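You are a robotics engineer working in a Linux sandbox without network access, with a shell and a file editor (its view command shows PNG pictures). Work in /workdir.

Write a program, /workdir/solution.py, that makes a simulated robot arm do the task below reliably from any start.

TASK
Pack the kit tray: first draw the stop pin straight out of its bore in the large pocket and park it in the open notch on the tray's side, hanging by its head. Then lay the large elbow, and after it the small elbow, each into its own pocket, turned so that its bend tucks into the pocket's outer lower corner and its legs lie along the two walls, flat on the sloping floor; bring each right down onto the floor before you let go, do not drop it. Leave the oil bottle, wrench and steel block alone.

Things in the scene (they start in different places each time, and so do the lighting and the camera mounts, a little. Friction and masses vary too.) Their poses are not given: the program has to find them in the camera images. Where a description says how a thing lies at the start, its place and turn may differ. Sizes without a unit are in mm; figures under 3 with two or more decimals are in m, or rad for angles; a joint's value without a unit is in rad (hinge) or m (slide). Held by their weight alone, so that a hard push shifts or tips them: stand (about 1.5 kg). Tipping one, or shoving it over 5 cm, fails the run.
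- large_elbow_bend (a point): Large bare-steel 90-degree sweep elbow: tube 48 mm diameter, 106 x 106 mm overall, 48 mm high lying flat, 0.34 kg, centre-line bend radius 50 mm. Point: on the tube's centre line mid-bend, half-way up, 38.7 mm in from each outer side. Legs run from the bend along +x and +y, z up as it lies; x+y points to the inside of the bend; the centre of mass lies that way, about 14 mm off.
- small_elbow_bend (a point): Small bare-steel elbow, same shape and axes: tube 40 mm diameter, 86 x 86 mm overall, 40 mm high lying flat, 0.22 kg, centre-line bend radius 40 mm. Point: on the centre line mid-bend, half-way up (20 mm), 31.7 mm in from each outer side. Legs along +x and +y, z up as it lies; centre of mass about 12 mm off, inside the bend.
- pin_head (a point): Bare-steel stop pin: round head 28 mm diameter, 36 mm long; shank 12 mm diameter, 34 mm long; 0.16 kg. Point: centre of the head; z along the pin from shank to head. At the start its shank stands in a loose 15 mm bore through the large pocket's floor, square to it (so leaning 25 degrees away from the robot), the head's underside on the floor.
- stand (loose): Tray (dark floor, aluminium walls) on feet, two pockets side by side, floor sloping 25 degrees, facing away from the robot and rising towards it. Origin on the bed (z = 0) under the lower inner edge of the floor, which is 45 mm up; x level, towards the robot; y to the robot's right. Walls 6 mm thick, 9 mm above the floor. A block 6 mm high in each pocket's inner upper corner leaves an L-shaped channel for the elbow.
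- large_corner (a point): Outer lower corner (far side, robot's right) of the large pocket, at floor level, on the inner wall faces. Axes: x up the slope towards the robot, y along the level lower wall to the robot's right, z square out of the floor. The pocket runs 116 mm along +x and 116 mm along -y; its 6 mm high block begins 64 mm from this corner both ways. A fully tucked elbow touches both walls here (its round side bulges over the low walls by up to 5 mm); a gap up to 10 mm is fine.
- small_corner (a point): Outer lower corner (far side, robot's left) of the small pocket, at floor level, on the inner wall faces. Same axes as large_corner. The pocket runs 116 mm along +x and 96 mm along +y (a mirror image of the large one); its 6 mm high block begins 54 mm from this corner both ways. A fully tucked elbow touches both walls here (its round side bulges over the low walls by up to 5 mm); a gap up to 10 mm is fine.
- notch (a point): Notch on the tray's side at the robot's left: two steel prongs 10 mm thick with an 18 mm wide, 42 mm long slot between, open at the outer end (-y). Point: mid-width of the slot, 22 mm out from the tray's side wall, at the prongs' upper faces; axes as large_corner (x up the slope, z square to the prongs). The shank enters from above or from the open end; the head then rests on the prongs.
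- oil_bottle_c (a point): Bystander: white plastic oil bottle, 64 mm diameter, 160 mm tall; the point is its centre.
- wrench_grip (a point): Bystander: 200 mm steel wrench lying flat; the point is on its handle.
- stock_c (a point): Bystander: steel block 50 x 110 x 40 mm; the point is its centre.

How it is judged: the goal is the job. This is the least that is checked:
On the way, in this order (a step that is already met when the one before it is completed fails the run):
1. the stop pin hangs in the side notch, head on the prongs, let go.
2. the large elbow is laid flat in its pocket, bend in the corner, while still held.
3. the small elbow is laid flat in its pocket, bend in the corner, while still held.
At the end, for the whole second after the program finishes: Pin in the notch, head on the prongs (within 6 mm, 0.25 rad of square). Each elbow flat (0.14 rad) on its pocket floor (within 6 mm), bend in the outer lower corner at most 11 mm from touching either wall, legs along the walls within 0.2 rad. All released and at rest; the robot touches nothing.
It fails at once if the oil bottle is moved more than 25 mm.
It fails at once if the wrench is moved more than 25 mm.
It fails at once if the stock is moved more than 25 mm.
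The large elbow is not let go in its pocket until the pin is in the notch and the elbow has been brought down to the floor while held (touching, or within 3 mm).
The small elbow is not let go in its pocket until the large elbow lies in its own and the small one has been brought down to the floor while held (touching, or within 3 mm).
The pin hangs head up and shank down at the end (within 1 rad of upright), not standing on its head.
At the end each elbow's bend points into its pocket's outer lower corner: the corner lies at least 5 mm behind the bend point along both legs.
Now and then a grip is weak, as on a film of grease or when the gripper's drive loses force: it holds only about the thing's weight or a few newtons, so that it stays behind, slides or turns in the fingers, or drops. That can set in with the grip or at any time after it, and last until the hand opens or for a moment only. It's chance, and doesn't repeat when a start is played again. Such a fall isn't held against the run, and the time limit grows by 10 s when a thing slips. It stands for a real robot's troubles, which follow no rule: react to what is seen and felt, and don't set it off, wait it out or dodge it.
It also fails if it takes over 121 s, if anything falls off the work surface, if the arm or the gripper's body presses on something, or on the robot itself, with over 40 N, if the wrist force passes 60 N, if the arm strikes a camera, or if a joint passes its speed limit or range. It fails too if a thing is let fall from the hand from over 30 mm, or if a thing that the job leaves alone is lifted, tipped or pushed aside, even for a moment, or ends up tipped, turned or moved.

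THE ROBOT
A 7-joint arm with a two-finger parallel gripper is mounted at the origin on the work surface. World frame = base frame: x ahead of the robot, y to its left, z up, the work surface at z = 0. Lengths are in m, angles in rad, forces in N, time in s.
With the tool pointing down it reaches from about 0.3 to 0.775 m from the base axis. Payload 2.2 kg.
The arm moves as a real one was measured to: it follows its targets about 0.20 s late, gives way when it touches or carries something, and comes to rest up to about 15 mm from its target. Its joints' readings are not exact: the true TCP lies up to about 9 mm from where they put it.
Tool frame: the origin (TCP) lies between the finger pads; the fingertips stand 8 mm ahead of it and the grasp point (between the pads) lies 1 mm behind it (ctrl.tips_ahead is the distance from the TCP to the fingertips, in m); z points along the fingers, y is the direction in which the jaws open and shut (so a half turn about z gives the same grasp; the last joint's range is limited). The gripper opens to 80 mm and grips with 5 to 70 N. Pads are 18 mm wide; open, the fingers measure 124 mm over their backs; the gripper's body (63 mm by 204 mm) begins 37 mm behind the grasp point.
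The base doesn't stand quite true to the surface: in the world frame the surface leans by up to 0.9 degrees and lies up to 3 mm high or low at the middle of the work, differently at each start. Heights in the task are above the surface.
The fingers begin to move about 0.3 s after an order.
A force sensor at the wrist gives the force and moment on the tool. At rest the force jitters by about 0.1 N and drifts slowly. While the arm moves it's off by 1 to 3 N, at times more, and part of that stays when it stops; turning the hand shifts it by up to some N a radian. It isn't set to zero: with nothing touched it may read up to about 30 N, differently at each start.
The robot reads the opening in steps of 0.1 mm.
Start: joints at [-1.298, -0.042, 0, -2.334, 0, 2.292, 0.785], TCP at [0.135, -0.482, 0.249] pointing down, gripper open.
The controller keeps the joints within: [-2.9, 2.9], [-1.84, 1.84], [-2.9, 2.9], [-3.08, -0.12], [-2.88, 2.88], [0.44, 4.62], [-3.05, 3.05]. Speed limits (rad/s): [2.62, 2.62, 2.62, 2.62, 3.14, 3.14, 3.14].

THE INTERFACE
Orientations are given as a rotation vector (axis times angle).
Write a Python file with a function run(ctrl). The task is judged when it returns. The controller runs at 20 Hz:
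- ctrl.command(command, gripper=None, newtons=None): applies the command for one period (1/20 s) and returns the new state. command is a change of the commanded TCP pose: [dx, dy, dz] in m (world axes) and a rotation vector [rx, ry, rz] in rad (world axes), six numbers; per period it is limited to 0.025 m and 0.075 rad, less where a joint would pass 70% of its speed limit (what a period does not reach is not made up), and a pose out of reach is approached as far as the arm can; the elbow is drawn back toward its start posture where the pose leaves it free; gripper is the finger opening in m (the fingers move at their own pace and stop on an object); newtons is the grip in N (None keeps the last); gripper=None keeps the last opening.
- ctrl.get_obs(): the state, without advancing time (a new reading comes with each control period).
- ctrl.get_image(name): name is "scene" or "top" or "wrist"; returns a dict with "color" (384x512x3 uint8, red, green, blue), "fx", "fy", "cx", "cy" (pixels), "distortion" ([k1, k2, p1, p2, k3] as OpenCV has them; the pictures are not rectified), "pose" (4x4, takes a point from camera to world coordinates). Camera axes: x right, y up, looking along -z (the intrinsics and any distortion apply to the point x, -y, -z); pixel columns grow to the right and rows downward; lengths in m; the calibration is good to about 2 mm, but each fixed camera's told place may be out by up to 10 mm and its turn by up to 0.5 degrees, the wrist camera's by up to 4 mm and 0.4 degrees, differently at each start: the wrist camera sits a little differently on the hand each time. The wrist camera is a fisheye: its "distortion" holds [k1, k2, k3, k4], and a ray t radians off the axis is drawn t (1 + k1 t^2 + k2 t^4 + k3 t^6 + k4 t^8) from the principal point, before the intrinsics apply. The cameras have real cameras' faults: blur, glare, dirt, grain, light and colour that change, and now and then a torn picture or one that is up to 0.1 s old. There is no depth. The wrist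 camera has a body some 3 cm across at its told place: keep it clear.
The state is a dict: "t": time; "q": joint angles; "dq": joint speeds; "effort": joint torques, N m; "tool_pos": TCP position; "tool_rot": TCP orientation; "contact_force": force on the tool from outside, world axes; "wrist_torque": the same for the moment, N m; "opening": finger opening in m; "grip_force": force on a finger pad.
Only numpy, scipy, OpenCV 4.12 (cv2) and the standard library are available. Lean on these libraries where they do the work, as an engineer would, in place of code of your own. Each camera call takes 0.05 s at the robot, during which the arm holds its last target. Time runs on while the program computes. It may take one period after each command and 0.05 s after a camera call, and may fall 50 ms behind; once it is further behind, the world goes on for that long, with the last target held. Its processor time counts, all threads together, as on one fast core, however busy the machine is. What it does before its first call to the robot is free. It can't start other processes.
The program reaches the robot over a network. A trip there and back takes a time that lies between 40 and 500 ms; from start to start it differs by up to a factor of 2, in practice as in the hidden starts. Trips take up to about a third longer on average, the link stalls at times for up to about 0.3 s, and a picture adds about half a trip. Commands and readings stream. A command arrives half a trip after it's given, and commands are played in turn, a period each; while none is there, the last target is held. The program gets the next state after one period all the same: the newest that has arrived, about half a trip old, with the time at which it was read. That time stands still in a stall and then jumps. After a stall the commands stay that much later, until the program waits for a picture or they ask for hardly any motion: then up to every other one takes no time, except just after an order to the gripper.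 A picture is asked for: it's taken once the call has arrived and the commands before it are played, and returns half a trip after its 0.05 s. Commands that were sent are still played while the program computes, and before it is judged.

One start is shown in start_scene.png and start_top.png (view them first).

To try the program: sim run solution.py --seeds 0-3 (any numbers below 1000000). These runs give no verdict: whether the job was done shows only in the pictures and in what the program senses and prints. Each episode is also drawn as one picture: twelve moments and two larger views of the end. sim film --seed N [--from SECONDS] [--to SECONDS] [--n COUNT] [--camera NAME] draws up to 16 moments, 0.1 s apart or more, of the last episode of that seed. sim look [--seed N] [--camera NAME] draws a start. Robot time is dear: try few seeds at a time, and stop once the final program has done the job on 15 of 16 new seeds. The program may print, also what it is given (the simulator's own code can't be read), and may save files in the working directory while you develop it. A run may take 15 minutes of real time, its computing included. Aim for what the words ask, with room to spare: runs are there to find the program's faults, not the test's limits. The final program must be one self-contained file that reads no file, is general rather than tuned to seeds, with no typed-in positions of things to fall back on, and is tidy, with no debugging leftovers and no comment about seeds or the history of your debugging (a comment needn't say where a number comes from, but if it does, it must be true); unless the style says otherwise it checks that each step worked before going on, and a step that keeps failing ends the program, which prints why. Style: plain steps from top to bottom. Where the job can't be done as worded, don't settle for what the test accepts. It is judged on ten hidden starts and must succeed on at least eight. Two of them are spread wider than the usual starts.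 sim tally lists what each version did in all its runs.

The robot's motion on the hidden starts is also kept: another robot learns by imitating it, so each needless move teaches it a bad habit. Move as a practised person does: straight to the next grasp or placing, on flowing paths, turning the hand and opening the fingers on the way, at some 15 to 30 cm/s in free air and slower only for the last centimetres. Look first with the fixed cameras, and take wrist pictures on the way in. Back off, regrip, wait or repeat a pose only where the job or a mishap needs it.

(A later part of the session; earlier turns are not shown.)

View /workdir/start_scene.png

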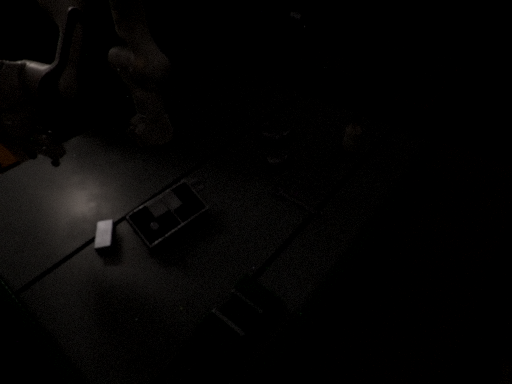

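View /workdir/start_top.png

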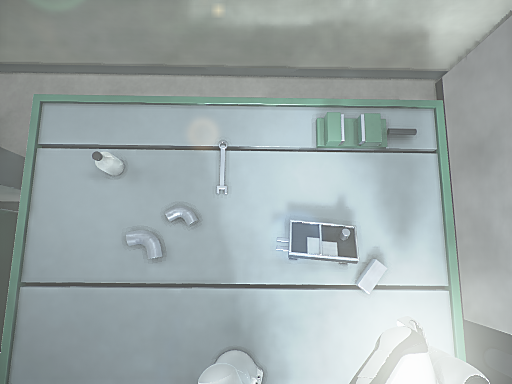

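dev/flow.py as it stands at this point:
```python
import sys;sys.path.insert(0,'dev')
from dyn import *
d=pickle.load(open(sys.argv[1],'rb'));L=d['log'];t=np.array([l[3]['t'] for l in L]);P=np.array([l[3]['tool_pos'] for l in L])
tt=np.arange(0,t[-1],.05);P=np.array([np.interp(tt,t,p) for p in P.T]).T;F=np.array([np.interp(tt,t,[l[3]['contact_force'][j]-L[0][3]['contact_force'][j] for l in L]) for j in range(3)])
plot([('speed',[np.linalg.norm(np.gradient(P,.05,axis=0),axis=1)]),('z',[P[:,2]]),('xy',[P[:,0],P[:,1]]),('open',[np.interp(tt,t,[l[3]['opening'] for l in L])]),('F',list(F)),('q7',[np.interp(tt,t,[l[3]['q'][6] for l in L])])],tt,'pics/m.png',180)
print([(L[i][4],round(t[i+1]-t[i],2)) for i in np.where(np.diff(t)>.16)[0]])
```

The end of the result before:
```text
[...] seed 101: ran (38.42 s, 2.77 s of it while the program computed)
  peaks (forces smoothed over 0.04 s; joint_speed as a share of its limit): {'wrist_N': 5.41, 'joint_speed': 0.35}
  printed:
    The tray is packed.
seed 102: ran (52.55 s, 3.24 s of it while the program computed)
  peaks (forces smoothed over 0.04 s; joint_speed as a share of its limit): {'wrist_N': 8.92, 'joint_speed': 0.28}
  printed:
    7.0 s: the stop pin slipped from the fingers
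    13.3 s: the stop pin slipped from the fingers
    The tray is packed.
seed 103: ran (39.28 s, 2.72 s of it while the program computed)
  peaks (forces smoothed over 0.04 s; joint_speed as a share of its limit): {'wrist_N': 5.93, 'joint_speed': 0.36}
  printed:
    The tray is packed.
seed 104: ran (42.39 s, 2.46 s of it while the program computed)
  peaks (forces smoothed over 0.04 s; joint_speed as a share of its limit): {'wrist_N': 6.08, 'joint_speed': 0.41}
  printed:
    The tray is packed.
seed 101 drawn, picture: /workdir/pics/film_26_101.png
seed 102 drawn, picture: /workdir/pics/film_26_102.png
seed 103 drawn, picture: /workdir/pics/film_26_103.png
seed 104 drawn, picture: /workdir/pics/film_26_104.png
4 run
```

```bash
cd /workdir && cat > dev/ends.py <<'E'
import sys,cv2,numpy as np
T=[]
for f in sys.argv[1:]:
    im=cv2.imread(f)[675:].copy(); cv2.putText(im,f[-7:-4],(5,45),0,.9,(0,255,255),2); T.append(im)
if len(T)%2: T.append(0*T[0])
cv2.imwrite('pics/m.png',np.vstack([np.hstack(T[i:i+2]) for i in range(0,len(T),2)]))
E
python3 dev/ends.py pics/film_26_10[1-4].png; sim film --seed 102 --from 4 --to 15 --n 16 --camera wrist
```

View /workdir/pics/m.png

```text
picture: /workdir/pics/part_3_102.png
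```

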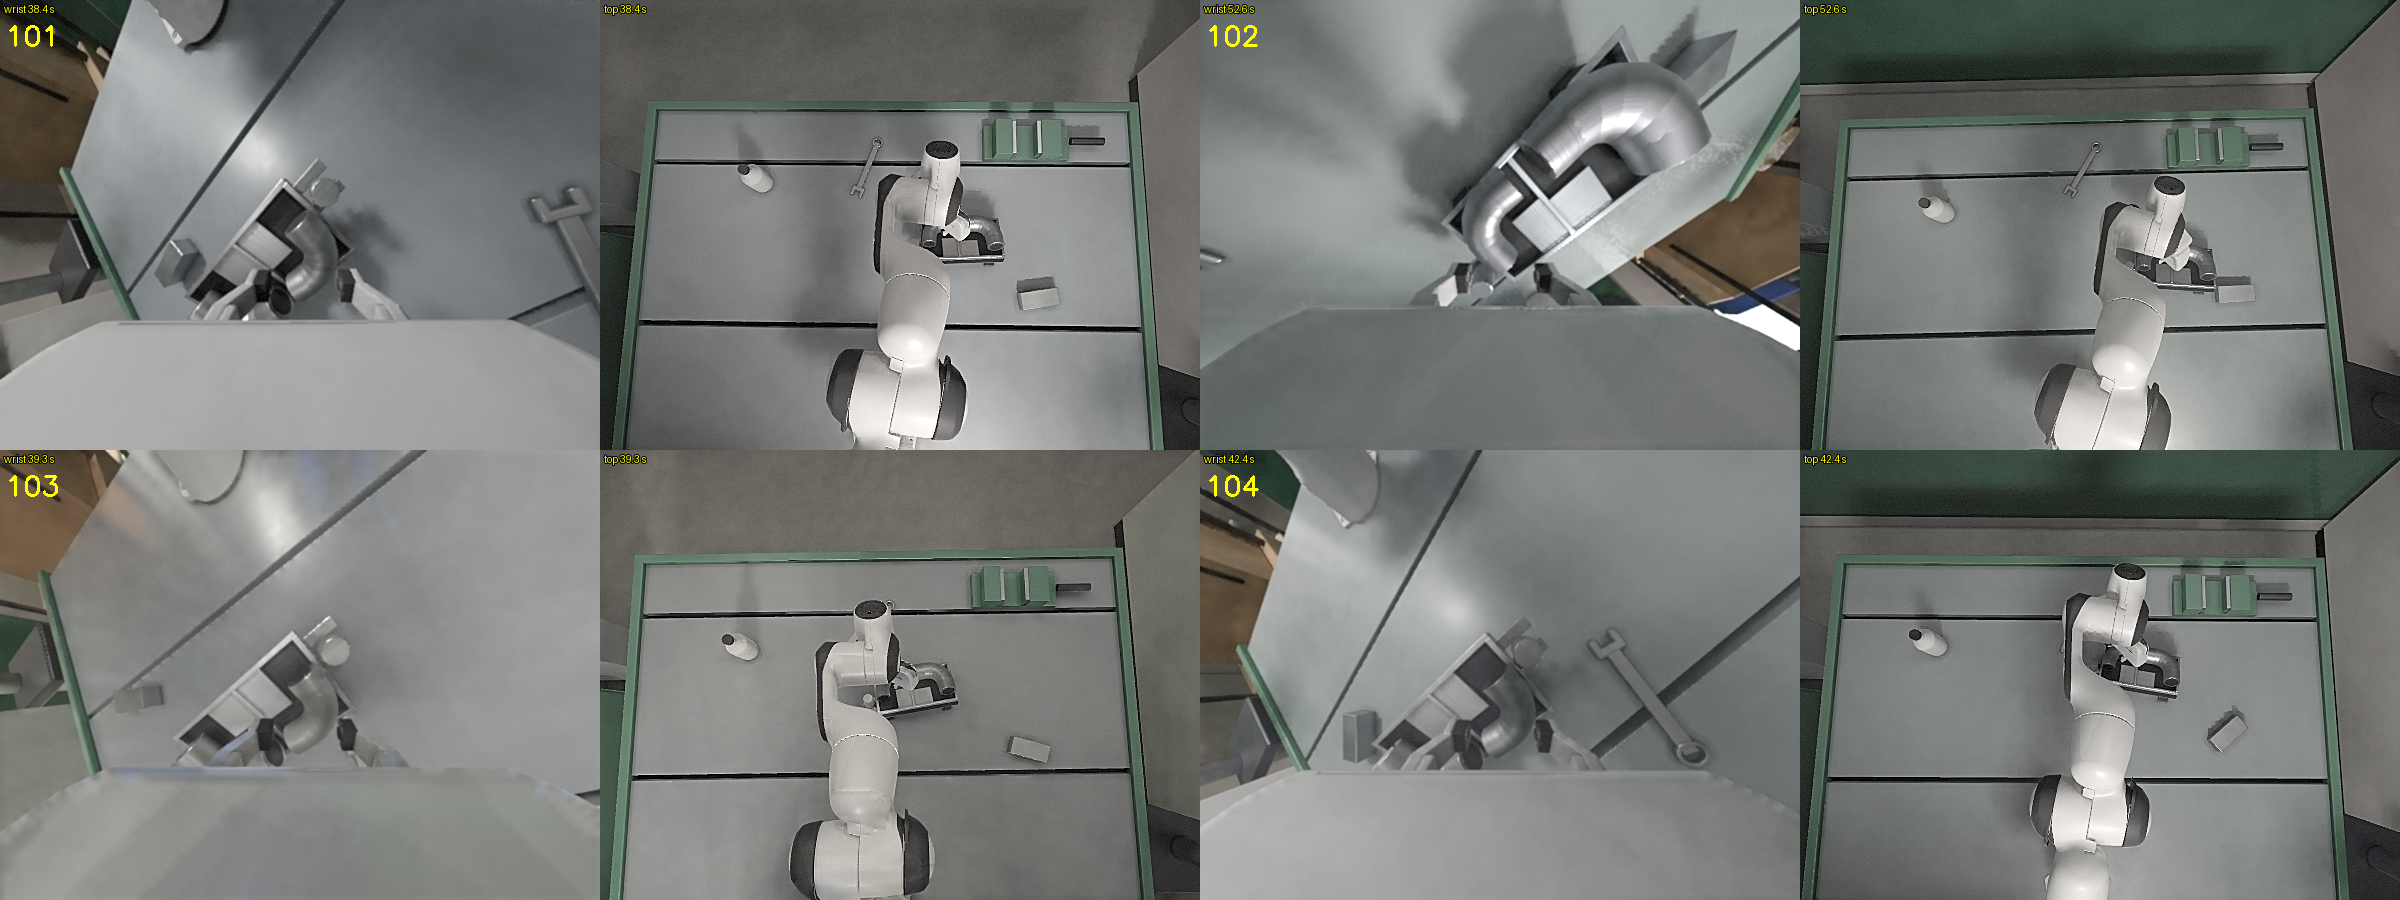

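View /workdir/pics/part_3_102.png

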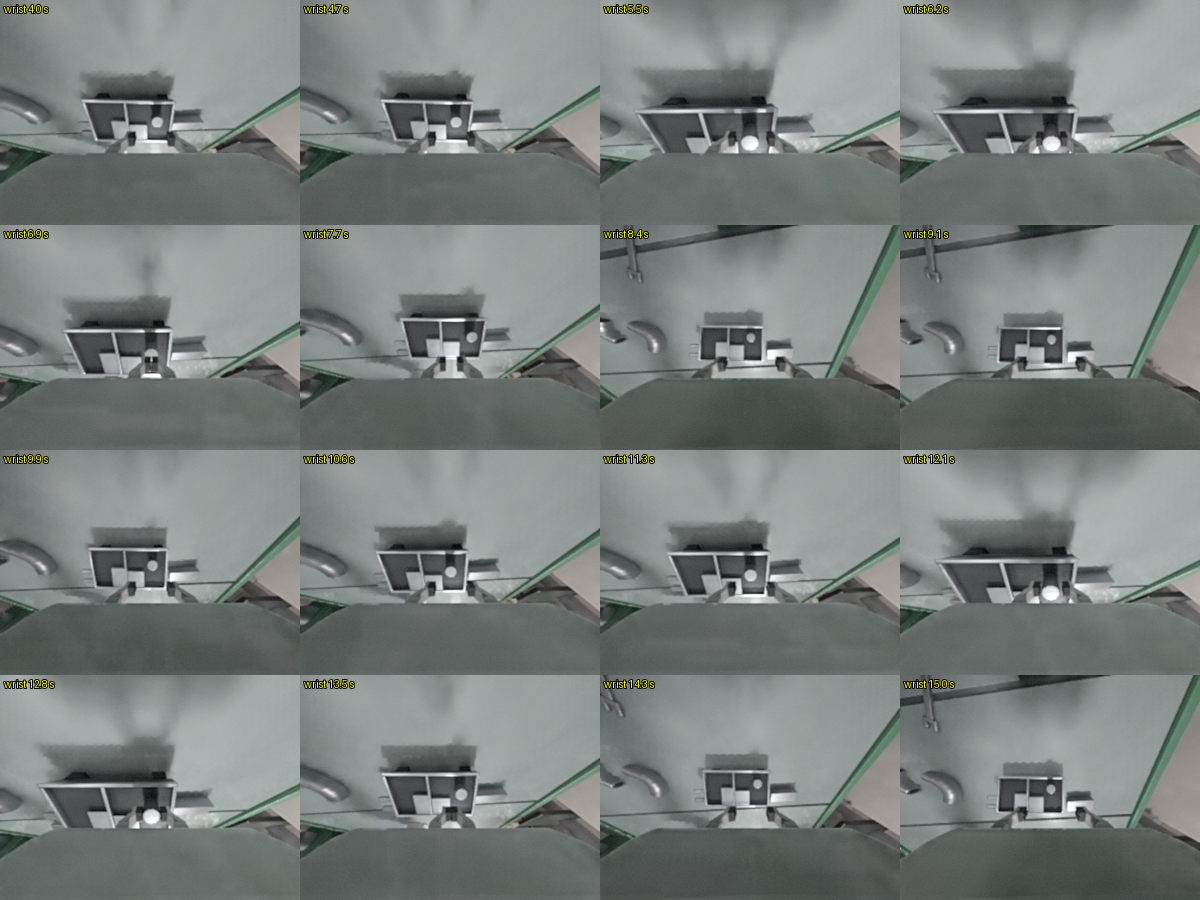

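```bash
cd /workdir && sim run dev/try.py --seeds 102
```

```text
seed 102: ran (38.7 s, 1.84 s of it while the program computed)
  peaks (forces smoothed over 0.04 s; joint_speed as a share of its limit): {'wrist_N': 9.41, 'joint_speed': 0.28}
  printed:
    survey 1.31 0.72 1.33
      tray 0.98 [ 0.9 14.2 -2.4] [ 1.   0.3 -1.3]
    stop pin 0.66 [ 0.7 -0.4 -0.3] hold [ 0.  0. 25.] [ 0.  0. -1.]
      grasp t=5.8 27.3 [ 0.5 -0.5  1.3]
      tray 0.90 [ 0.9 -1.9  4.9] [-0.6  0.4  0.5]
      held 0.60 0.61 [ 3.3  0.3 -2.8  0.   0.  -0. ] [ 3.5  0.4 -3.3  0.   0.8  0. ]
      down t=10.0 True [0.6 1.  3.5] [-0.1  0.1  0.3] 3.6 N
      tray 0.91 [ 0.2 -0.1  0.2] [-0.1  0.3 -0. ]
    parked 0.60 [-3.5  1.7  0. ]
    large elbow 0.56 [-2.4 -2.2 -0.5] hold [-0.  0.  0.] [-0. -0. -1.]
      grasp t=15.9 48.2 [0.4 0.1 1.7]
      tray 0.94 [-0.5  2.2 -5. ] [ 0.3  0.  -0.2]
      held 0.70 0.70 [-0.7 -0.6  0.9 -0.   0.  -0. ] [-0.3 -1.   1.6  9.7 -2.   0.4]
      down t=20.4 True [ 3.2  0.5 -4.7] [ 0.1 -0.  -0.1] 5.7 N
      settled 3.567635537553904
      tucked [-2.6 -3.5  3.5]
      tray 0.95 [0.  0.3 0.2] [ 0.6 -0.4  0.1]
    laid 0.50 [-1.6 -4.1 -0.7] [-0.  -0.   1.5]
    small elbow 0.56 [-0.6  2.1  0.8] hold [-0.  0.  0.] [ 0.  0. -1.]
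      grasp t=29.6 40.5 [-0.1  0.9  1.4]
      tray 0.96 [ 1.1 -1.8  3. ] [-1.  -0.6 -0.4]
      held 0.63 0.65 [ 0.1 -0.5  2.  -0.  -0.   0.6] [-0.6 -1.1  3.  -1.8  6.4  0.4]
      down t=34.6 True [ 1.9 -1.6  1.1] [-0.3 -0.  -0.4] 5.1 N
      tucked [-3.9 -3.  -0.8]
      tray 0.95 [-0.7  1.1  0. ] [0.5 0.2 0.2]
    laid 0.53 [-4.2 -0.6  0.5] [ 0.  -0.  -2.5]
    The tray is packed.
    key 80061
seed 102 drawn, picture: /workdir/pics/film_27_102.png
1 run
```

```bash
cd /workdir && sim run solution.py --seeds 105-110 | tee /tmp/o.txt; python3 dev/ends.py $(grep -o '/workdir/pics/film[^ ]*png' /tmp/o.txt)
```

View /workdir/pics/m.png

```text
seed 105: ran (39.99 s, 1.9 s of it while the program computed)
  peaks (forces smoothed over 0.04 s; joint_speed as a share of its limit): {'wrist_N': 6.15, 'joint_speed': 0.36}
  printed:
    The tray is packed.
seed 106: ran (37.43 s, 1.76 s of it while the program computed)
  peaks (forces smoothed over 0.04 s; joint_speed as a share of its limit): {'wrist_N': 5.78, 'joint_speed': 0.36}
  printed:
    The tray is packed.
seed 107: ran (37.16 s, 1.92 s of it while the program computed)
  peaks (forces smoothed over 0.04 s; joint_speed as a share of its limit): {'wrist_N': 7.41, 'joint_speed': 0.31}
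  printed:
    The tray is packed.
seed 108: ran (42.58 s, 2.1 s of it while the program computed)
  peaks (forces smoothed over 0.04 s; joint_speed as a share of its limit): {'wrist_N': 9.01, 'joint_speed': 0.34}
  printed:
    The tray is packed.
seed 109: ran (36.86 s, 1.52 s of it while the program computed)
  peaks (forces smoothed over 0.04 s; joint_speed as a share of its limit): {'wrist_N': 6.51, 'joint_speed': 0.3}
  printed:
    The tray is packed.
seed 110: ran (38.58 s, 1.48 s of it while the program computed)
  peaks (forces smoothed over 0.04 s; joint_speed as a share of its limit): {'wrist_N': 5.87, 'joint_speed': 0.29}
  printed:
    The tray is packed.
seed 105 drawn, picture: /workdir/pics/film_33_105.png
seed 106 drawn, picture: /workdir/pics/film_33_106.png
seed 107 drawn, picture: /workdir/pics/film_33_107.png
seed 108 drawn, picture: /workdir/pics/film_33_108.png
seed 109 drawn, picture: /workdir/pics/film_33_109.png
seed 110 drawn, picture: /workdir/pics/film_33_110.png
6 run
```

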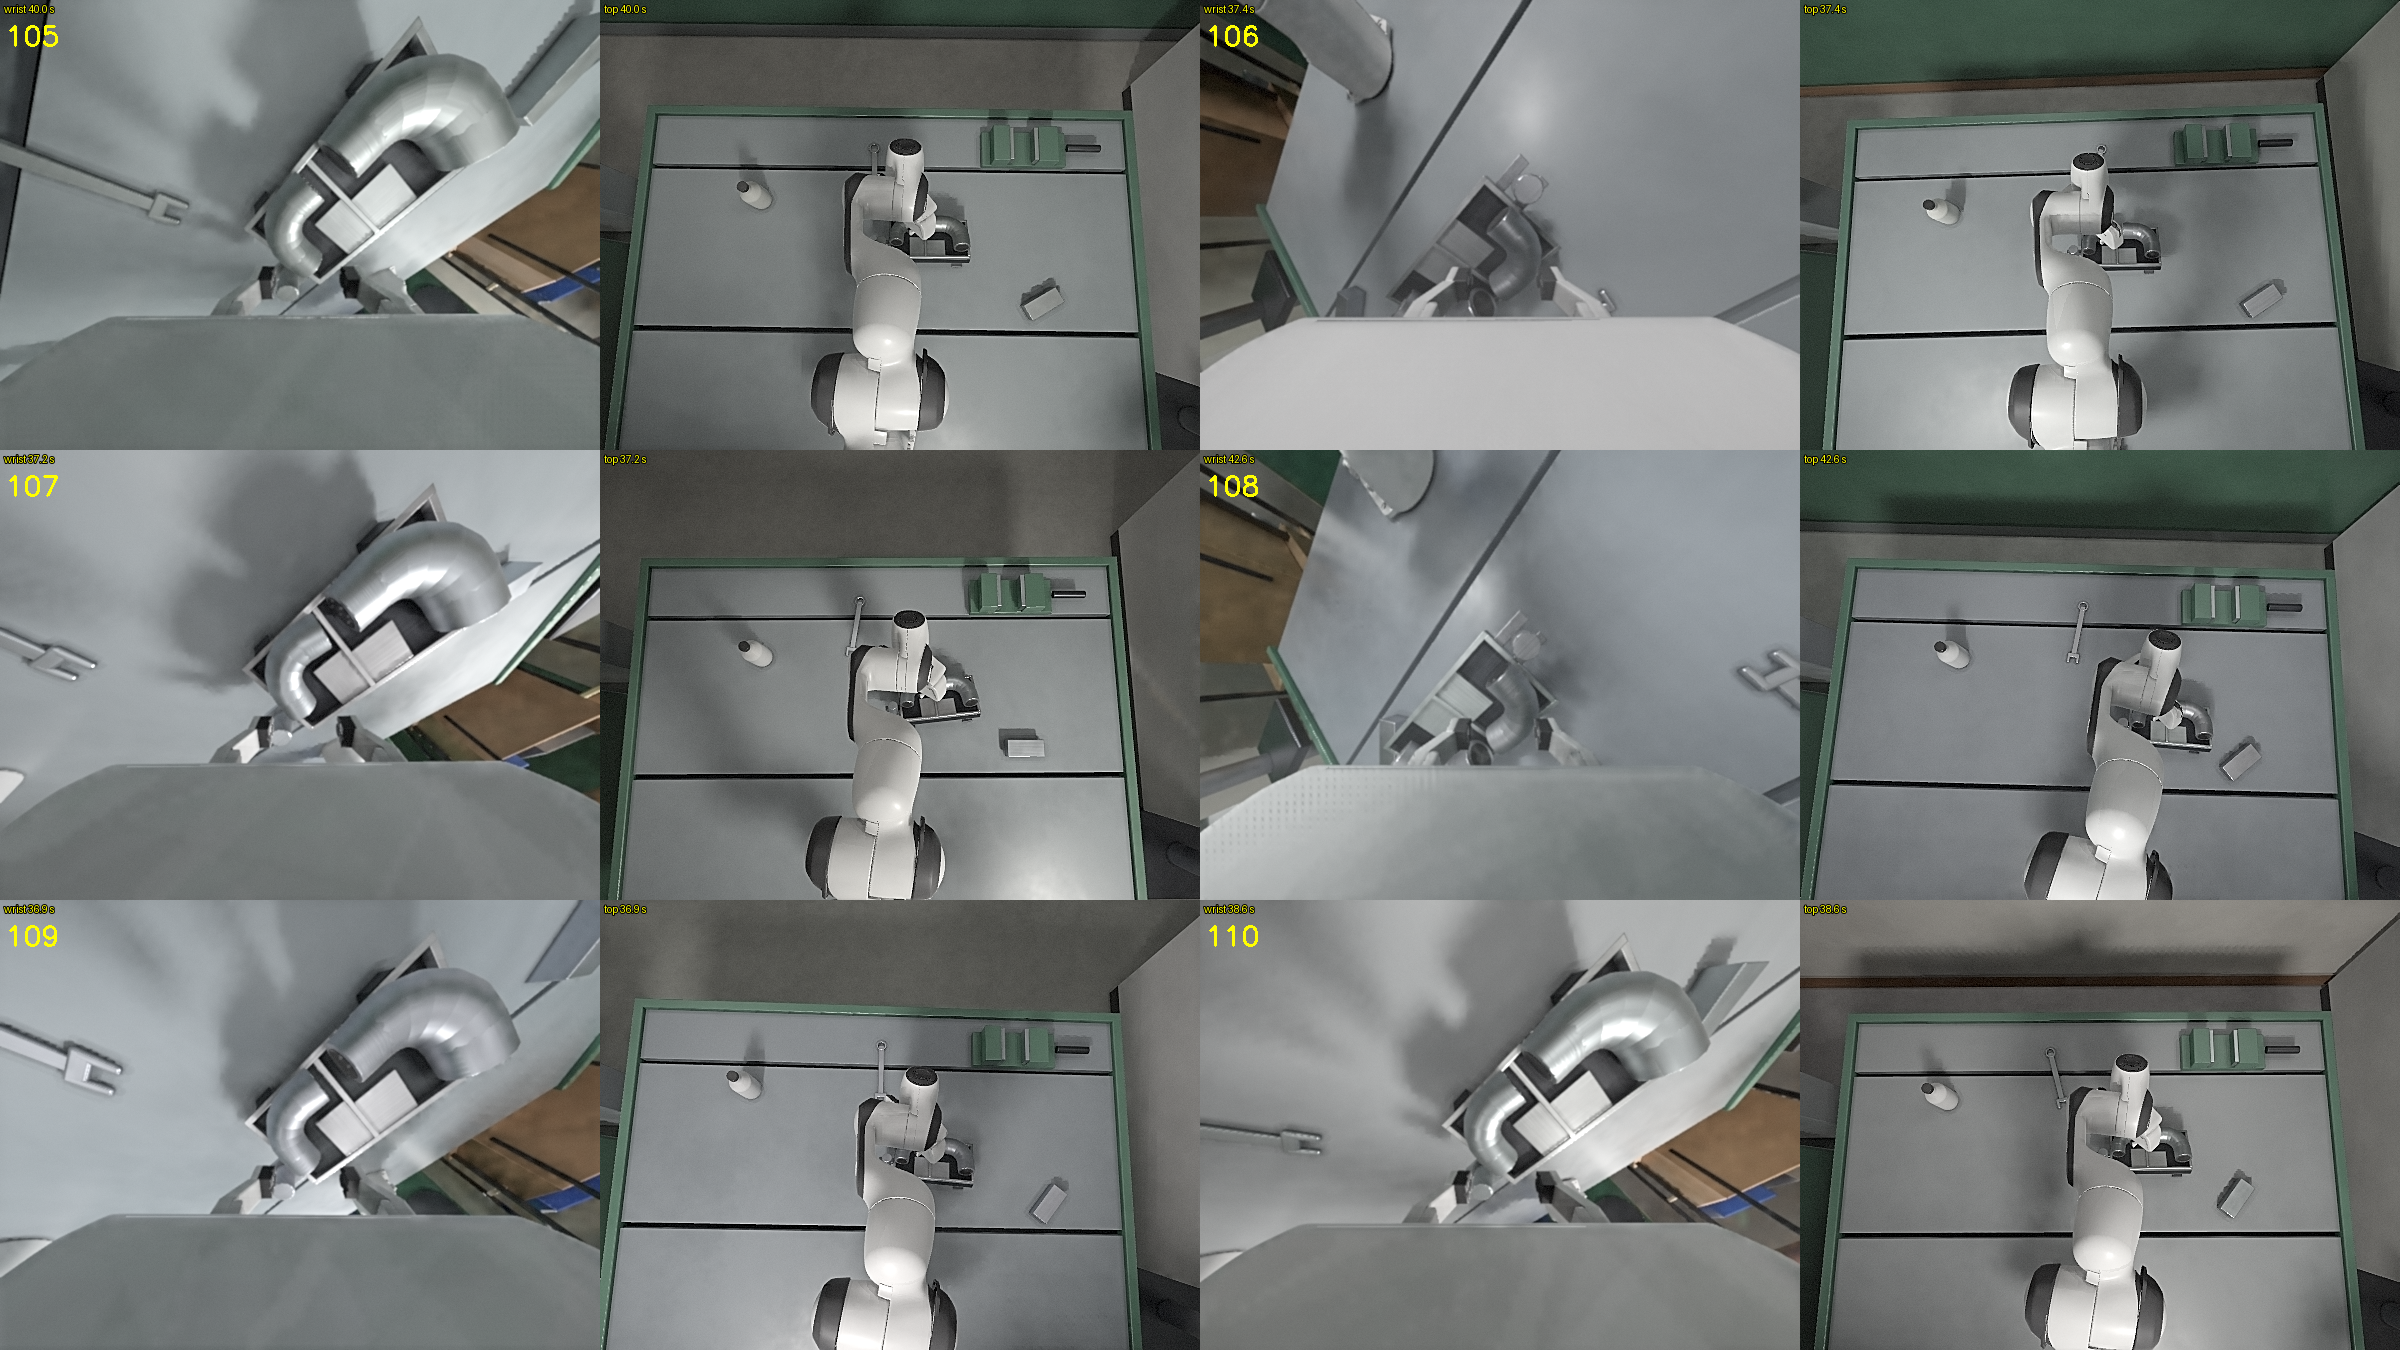

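```bash
cd /workdir && sim run solution.py --seeds 111-116 | tee /tmp/o.txt; python3 dev/ends.py $(grep -o '/workdir/pics/film[^ ]*png' /tmp/o.txt)
```

View /workdir/pics/m.png

```text
seed 111: ran (43.11 s, 2.65 s of it while the program computed)
  peaks (forces smoothed over 0.04 s; joint_speed as a share of its limit): {'wrist_N': 8.87, 'joint_speed': 0.3}
  printed:
    The tray is packed.
seed 112: ran (43.43 s, 2.08 s of it while the program computed)
  peaks (forces smoothed over 0.04 s; joint_speed as a share of its limit): {'wrist_N': 6.27, 'joint_speed': 0.43}
  printed:
    The tray is packed.
seed 113: ran (41.73 s, 1.82 s of it while the program computed)
  peaks (forces smoothed over 0.04 s; joint_speed as a share of its limit): {'wrist_N': 7.97, 'joint_speed': 0.33}
  printed:
    The tray is packed.
seed 114: ran (42.73 s, 2.38 s of it while the program computed)
  peaks (forces smoothed over 0.04 s; joint_speed as a share of its limit): {'wrist_N': 7.47, 'joint_speed': 0.38}
  printed:
    The tray is packed.
seed 115: ran (2.92 s, 0.74 s of it while the program computed)
  peaks (forces smoothed over 0.04 s; joint_speed as a share of its limit): {'wrist_N': 0.09, 'joint_speed': 0.0}
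  printed:
    Stopped: the top camera does not show the tray, the bottle and both elbows.
seed 116: ran (39.65 s, 1.77 s of it while the program computed)
  peaks (forces smoothed over 0.04 s; joint_speed as a share of its limit): {'wrist_N': 9.04, 'joint_speed': 0.39}
  printed:
    The tray is packed.
seed 111 drawn, picture: /workdir/pics/film_39_111.png
seed 112 drawn, picture: /workdir/pics/film_39_112.png
seed 113 drawn, picture: /workdir/pics/film_39_113.png
seed 114 drawn, picture: /workdir/pics/film_39_114.png
seed 116 drawn, picture: /workdir/pics/film_39_116.png
6 run
```

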